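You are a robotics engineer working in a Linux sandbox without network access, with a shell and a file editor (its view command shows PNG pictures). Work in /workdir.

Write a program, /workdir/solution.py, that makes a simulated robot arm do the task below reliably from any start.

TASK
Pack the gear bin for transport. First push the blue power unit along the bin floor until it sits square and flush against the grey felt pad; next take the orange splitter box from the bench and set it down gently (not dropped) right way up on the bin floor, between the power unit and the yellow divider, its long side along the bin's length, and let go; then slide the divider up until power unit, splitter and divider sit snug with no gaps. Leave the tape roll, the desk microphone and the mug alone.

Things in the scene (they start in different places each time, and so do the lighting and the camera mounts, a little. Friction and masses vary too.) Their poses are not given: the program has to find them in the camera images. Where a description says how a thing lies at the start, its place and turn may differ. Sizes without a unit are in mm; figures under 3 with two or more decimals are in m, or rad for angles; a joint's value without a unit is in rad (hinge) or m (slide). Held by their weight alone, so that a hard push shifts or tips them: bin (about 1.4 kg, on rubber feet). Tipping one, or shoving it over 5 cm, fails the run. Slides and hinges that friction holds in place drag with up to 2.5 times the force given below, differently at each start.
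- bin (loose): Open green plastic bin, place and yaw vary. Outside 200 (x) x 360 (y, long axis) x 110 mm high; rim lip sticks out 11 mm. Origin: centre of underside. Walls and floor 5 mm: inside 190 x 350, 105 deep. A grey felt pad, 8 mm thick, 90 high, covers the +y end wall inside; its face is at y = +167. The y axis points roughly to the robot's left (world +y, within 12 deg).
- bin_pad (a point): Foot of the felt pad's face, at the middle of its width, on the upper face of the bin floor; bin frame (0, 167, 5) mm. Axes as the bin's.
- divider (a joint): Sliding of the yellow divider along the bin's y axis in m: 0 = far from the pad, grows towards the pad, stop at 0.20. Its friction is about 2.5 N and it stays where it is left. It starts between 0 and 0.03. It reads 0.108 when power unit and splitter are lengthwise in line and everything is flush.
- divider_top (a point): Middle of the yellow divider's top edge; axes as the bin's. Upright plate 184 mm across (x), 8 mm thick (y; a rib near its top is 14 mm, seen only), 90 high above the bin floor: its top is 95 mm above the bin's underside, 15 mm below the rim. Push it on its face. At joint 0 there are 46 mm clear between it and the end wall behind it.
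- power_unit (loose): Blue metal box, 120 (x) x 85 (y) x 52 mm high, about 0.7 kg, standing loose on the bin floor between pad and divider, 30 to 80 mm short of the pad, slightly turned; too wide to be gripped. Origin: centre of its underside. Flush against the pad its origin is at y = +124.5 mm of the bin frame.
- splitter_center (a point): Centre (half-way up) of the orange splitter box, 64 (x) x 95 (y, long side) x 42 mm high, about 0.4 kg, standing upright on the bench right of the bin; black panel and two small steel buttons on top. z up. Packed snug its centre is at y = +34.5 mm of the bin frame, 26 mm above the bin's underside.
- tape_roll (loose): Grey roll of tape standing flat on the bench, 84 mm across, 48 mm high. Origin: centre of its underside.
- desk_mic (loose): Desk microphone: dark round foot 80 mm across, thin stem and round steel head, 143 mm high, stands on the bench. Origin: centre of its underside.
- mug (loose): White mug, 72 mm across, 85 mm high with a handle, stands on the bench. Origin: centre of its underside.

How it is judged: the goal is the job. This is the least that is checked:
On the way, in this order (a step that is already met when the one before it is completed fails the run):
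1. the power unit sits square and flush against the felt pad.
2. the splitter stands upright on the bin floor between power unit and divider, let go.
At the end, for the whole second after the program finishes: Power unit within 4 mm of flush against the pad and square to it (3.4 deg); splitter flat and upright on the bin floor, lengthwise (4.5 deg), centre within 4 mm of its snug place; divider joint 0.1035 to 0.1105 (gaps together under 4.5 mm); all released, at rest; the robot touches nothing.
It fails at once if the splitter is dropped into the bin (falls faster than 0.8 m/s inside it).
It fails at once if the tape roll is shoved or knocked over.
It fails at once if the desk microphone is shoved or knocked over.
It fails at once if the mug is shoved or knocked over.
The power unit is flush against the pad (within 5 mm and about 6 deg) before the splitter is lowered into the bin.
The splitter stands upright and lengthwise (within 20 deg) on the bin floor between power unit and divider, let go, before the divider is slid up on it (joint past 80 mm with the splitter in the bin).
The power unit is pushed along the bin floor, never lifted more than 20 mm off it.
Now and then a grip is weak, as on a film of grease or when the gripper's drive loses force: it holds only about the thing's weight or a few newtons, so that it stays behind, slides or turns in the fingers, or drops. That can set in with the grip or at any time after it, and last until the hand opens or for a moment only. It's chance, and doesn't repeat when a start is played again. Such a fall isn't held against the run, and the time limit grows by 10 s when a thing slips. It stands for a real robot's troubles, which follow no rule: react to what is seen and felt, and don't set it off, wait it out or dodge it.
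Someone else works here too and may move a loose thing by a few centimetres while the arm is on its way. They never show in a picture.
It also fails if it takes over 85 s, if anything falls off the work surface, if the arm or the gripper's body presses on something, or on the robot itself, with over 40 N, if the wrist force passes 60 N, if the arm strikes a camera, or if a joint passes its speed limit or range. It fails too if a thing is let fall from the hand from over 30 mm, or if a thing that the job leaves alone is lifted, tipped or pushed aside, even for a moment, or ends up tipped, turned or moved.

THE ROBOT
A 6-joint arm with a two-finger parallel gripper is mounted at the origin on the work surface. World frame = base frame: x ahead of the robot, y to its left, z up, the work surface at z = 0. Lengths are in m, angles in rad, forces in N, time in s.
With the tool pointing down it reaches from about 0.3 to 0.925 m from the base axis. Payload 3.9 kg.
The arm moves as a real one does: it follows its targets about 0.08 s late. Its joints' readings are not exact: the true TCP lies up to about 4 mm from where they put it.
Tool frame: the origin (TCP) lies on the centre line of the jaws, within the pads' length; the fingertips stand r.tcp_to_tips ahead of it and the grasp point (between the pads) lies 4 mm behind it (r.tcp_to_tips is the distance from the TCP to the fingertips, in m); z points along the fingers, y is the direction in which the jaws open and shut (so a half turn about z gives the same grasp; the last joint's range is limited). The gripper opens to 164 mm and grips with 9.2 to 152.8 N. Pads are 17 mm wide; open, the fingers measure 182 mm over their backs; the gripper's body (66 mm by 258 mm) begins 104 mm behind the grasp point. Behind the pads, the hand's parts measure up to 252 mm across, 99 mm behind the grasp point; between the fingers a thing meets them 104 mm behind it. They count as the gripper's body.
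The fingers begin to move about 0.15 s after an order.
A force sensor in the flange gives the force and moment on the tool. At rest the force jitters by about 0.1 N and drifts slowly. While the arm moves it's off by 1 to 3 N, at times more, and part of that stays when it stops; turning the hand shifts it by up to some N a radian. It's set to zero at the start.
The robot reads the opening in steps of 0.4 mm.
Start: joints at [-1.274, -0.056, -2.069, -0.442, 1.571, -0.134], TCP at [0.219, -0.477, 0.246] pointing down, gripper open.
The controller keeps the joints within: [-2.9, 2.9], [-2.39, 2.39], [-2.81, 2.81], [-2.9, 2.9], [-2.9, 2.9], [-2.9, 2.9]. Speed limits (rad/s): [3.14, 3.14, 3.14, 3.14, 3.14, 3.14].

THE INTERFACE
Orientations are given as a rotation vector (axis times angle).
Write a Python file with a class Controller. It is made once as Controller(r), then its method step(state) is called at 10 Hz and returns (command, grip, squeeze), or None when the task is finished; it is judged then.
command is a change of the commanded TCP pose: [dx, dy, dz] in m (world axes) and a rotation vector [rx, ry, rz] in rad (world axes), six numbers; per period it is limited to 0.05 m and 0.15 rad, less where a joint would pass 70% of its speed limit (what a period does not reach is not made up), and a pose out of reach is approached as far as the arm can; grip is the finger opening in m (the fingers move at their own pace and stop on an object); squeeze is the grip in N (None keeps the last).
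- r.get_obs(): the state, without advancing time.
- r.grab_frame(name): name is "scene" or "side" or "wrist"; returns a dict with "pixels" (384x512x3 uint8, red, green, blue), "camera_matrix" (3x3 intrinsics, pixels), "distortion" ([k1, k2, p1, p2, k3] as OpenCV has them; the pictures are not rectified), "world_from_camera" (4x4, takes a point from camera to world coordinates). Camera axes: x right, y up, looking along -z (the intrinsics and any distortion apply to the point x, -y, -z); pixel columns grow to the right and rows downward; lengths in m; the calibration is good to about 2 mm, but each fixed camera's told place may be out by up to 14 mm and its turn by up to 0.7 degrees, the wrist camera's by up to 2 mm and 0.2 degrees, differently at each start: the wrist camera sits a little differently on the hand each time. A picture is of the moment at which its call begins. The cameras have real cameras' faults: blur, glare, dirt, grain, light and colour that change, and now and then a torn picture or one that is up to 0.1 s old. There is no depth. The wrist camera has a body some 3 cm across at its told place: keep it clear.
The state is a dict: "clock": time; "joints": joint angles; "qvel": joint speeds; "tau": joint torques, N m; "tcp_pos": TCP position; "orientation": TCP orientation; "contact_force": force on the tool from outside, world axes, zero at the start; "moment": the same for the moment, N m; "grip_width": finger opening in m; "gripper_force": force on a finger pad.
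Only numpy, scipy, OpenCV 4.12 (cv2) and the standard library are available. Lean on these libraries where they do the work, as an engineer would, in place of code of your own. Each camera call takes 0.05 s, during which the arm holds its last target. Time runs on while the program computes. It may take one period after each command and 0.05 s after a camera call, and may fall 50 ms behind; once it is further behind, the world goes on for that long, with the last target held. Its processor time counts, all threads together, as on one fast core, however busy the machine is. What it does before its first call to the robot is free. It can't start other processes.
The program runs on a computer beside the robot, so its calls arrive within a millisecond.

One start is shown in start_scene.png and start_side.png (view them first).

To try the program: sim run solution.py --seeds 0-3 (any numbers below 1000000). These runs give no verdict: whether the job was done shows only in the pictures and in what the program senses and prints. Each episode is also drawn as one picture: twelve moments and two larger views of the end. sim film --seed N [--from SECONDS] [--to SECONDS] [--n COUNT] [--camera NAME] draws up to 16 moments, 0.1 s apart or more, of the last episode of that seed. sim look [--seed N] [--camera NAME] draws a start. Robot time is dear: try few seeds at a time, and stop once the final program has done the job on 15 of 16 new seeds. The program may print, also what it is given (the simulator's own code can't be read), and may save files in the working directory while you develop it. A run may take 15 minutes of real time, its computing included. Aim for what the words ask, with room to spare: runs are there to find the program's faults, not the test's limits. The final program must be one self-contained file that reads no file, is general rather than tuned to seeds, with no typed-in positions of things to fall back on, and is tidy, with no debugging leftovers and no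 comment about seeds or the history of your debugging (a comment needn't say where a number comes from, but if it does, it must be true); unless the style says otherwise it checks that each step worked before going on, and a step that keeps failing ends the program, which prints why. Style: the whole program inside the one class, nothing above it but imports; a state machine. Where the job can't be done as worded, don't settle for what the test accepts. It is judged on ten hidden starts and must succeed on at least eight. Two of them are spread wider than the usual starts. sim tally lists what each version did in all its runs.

View /workdir/start_scene.png

View /workdir/start_side.png

```bash
cd /workdir; ls -la; sim --help; sim run --help; sim look --help; sim film --help; nproc; python3 -c "import cv2,scipy;print(cv2.__version__,scipy.__version__)"
```

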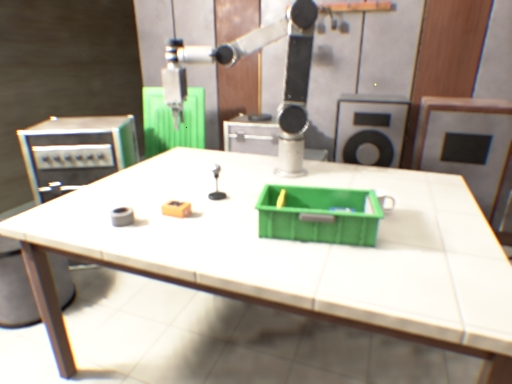

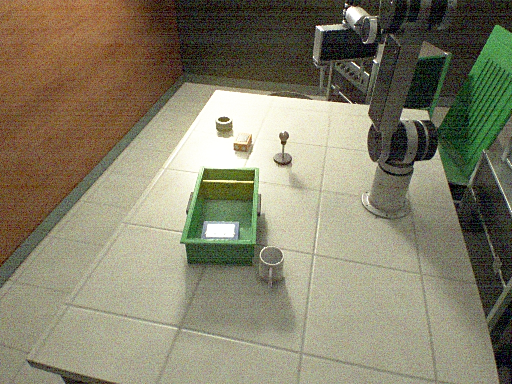

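```text
total 660
drwxr-xr-x  3 agent agent   4096 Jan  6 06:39 .
drwxr-xr-x 23 root  root    4096 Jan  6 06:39 ..
drwxr-xr-x  2 agent agent   4096 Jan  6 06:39 pics
-rw-r--r--  1 agent agent 210139 Jan  1  1970 start_scene.png
-rw-r--r--  1 agent agent 446505 Jan  1  1970 start_side.png
usage: sim [-h] {run,look,film,tally} ...

positional arguments:
  {run,look,film,tally}

options:
  -h, --help            show this help message and exit
usage: sim run [-h] [--seeds SEEDS] [--film] program

positional arguments:
  program

options:
  -h, --help     show this help message and exit
  --seeds SEEDS
  --film
usage: sim look [-h] [--seed SEED] [--camera CAMERA]

options:
  -h, --help       show this help message and exit
  --seed SEED
  --camera CAMERA
usage: sim film [-h] [--seed SEED] [--from START] [--to STOP] [--n N]
                [--camera CAMERA]

options:
  -h, --help       show this help message and exit
  --seed SEED
  --from START
  --to STOP
  --n N
  --camera CAMERA
4
4.12.0 1.16.1
```

```bash
cd /workdir; for s in 1 2 3 4 5 6; do for c in scene side; do sim look --seed $s --camera $c; done; done; sim look --seed 1 --camera wrist; ls pics
```

```text
picture: /workdir/pics/look_1.png
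picture: /workdir/pics/look_2.png
picture: /workdir/pics/look_3.png
picture: /workdir/pics/look_4.png
picture: /workdir/pics/look_5.png
picture: /workdir/pics/look_6.png
picture: /workdir/pics/look_7.png
picture: /workdir/pics/look_8.png
picture: /workdir/pics/look_9.png
picture: /workdir/pics/look_10.png
picture: /workdir/pics/look_11.png
picture: /workdir/pics/look_12.png
picture: /workdir/pics/look_13.png
look_1.png
look_10.png
look_11.png
look_12.png
look_13.png
look_2.png
look_3.png
look_4.png
look_5.png
look_6.png
look_7.png
look_8.png
look_9.png
```

```bash
cd /workdir; python3 -c "
import cv2,numpy as np
I=[cv2.imread(f'pics/look_{i}.png') for i in range(1,13)]
print(I[0].shape)
cv2.imwrite('m.png',np.vstack([np.hstack(I[i:i+4]) for i in (0,4,8)]))"
```

View /workdir/m.png

View /workdir/pics/look_13.png

```text
(384, 512, 3)
```

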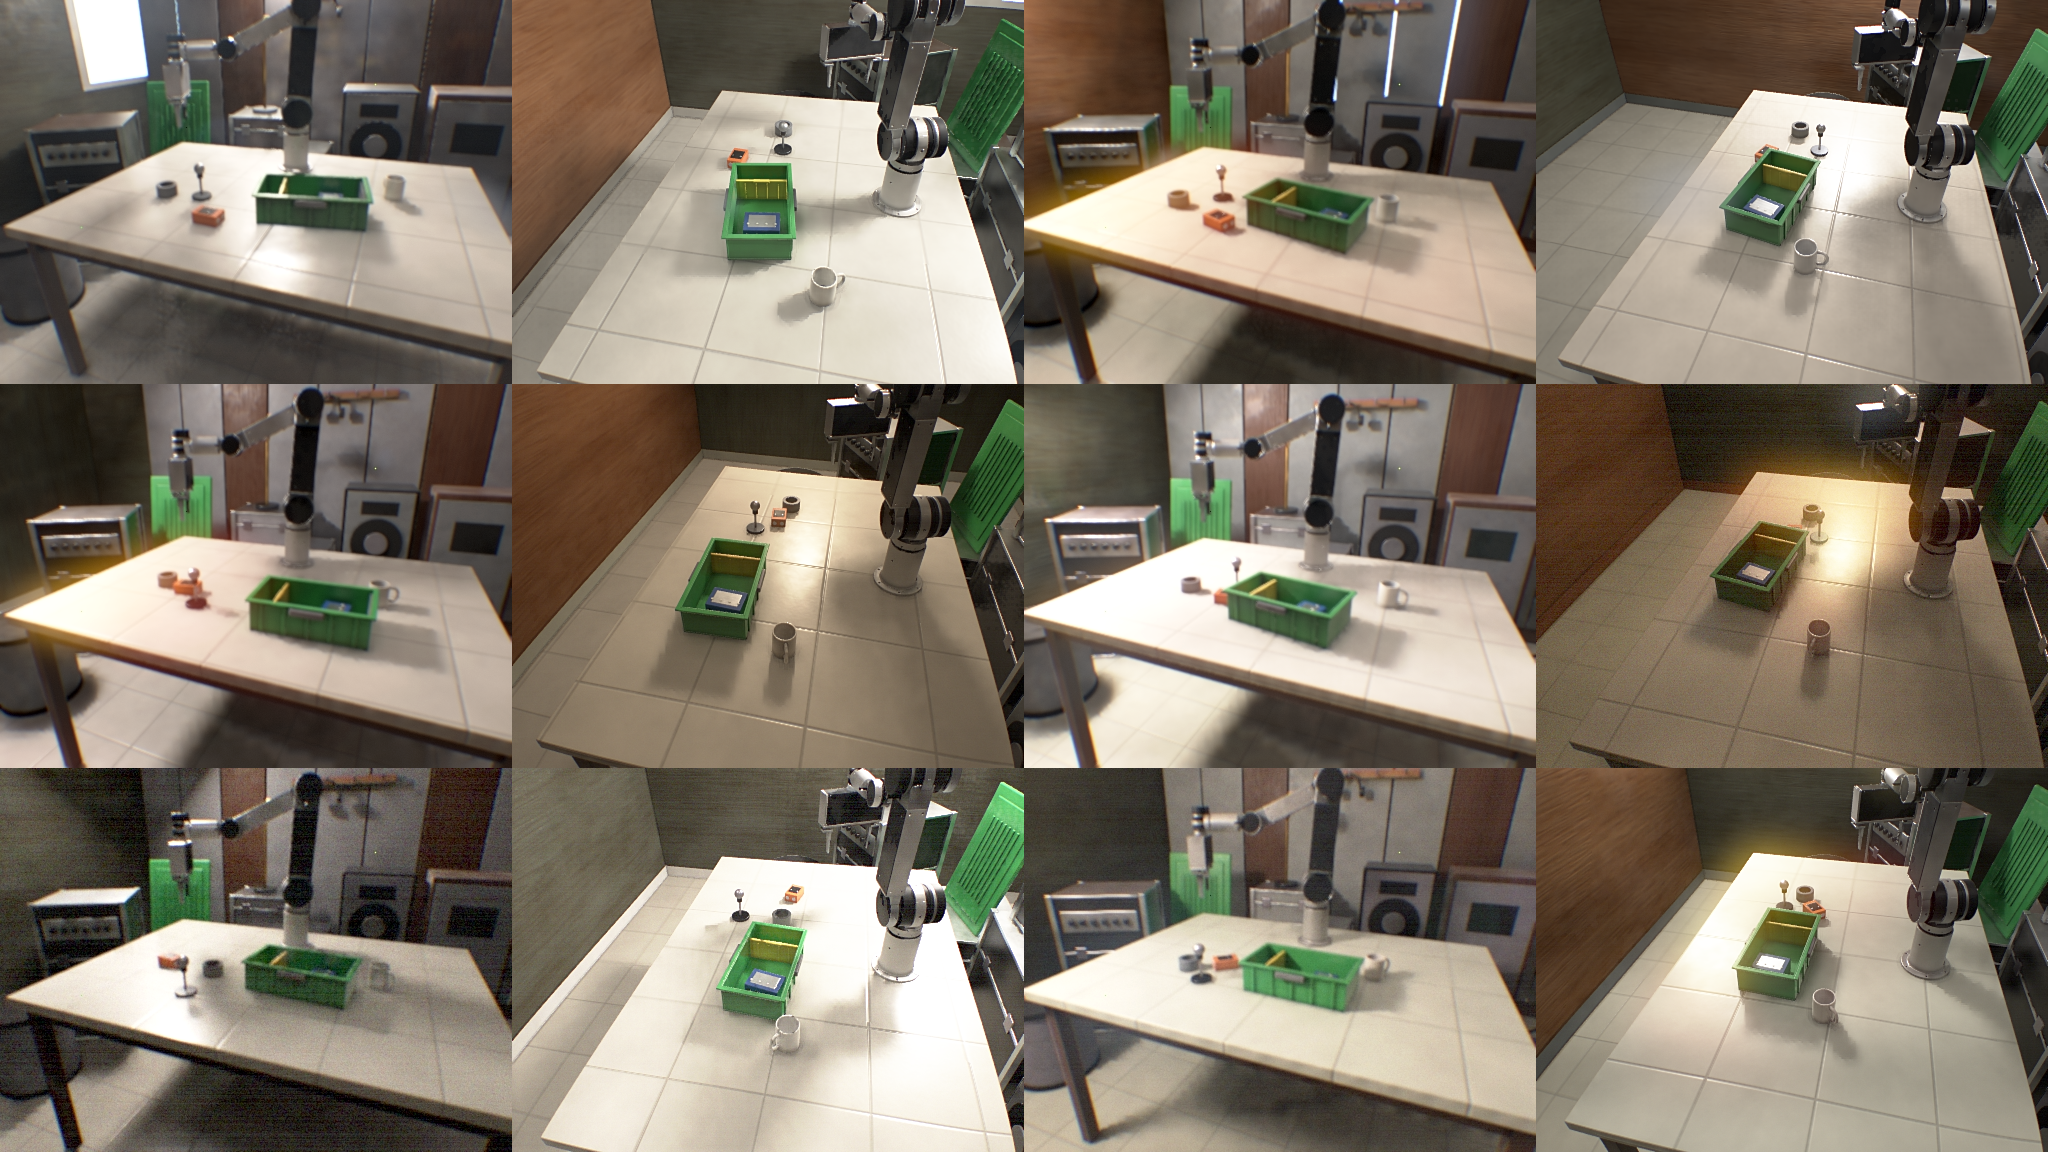

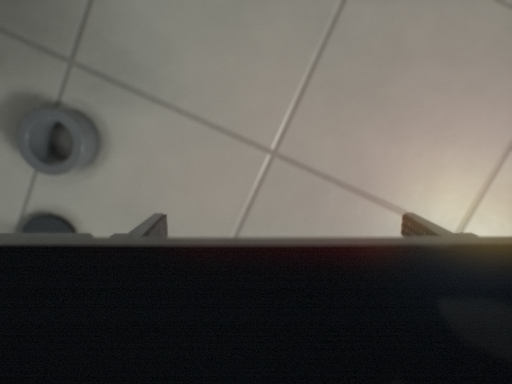

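```bash
cd /workdir; mkdir -p d; cat > probe.py <<'E'
import numpy as np, pickle
from scipy.spatial.transform import Rotation as R
class Controller:
    def __init__(s,r):
        s.r=r; np.set_printoptions(precision=4,suppress=True)
        print(r.tcp_to_tips,[a for a in dir(r) if a[0]!='_'])
        st=r.get_obs(); print(st)
        T=np.eye(4);T[:3,:3]=R.from_rotvec(st['orientation']).as_matrix();T[:3,3]=st['tcp_pos'];print(T)
        for n in('scene','side','wrist'):
            f=r.grab_frame(n);print(n,{k:v for k,v in f.items() if k!='pixels'})
        print(np.linalg.inv(T)@f['world_from_camera'])
    def step(s,st): return None
E
sim run probe.py --seeds 1
```

```text
seed 1: ran (1.45 s)
  peaks (forces smoothed over 0.04 s; joint_speed as a share of its limit): {'wrist_N': 0.05, 'joint_speed': 0.0}
  printed:
    0.008 ['Unreachable', 'get_obs', 'grab_frame', 'tcp_to_tips']
    {'clock': 0.0, 'joints': array([-1.2742, -0.056 , -2.0695, -0.4414,  1.5708, -0.1342]), 'qvel': array([-0.0002, -0.0002, -0.0012, -0.0003,  0.0006,  0.0007]), 'tau': array([  0.0042, -26.6147,  29.5075,  -7.7836,   0.0101,   0.0042]), 'tcp_pos': array([ 0.2191, -0.4766,  0.2459]), 'orientation': array([-2.6442,  1.6948,  0.0017]), 'contact_force': array([0., 0., 0.]), 'moment': array([0.0049, 0.0033, 0.0019]), 'gripper_force': 0.0, 'grip_width': 0.163989}
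    [[ 0.4176 -0.9086 -0.0004  0.2191]
     [-0.9086 -0.4176  0.0013 -0.4766]
     [-0.0014 -0.0002 -1.      0.2459]
     [ 0.      0.      0.      1.    ]]
    scene {'camera_matrix': array([[348.56 ,   0.   , 259.388],
           [  0.   , 348.128, 192.5  ],
           [  0.   ,   0.   ,   1.   ]]), 'distortion': array([-0.0547,  0.0589, -0.0007,  0.0007, -0.0194]), 'world_from_camera': array([[-0.3583, -0.3798,  0.8529,  1.5675],
           [ 0.9335, -0.1296,  0.3345,  0.417 ],
           [-0.0165,  0.9159,  0.401 ,  0.5571],
           [ 0.    ,  0.    ,  0.    ,  1.    ]])}
    side {'camera_matrix': array([[383.36,   0.  , 257.02],
           [  0.  , 383.36, 168.46],
           [  0.  ,   0.  ,   1.  ]]), 'distortion': array([ 0.16, -0.22,  0.  ,  0.  ,  0.  ]), 'world_from_camera': array([[-0.9827,  0.1118, -0.1479,  0.2561],
           [-0.1855, -0.5877,  0.7875,  1.1432],
           [ 0.0011,  0.8013,  0.5983,  0.9534],
           [ 0.    ,  0.    ,  0.    ,  1.    ]])}
    wrist {'camera_matrix': array([[346.2827,   0.    , 255.5   ],
           [  0.    , 347.2   , 191.5   ],
           [  0.    ,   0.    ,   1.    ]]), 'distortion': array([-0.0665,  0.06  ,  0.    ,  0.    ,  0.    ]), 'world_from_camera': array([[-0.9089,  0.4086,  0.0835,  0.2676],
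           [-0.4171, -0.8907, -0.1811, -0.5306],
           [ 0.0004, -0.1994,  0.9799,  0.4712],
           [ 0.    ,  0.    ,  0.    ,  1.    ]])}
    [[-0.0006  0.9802  0.1981  0.069 ]
     [ 1.      0.0007 -0.0005 -0.0215]
     [-0.0006  0.1981 -0.9802 -0.2254]
     [ 0.      0.      0.      1.    ]]
1 run
```

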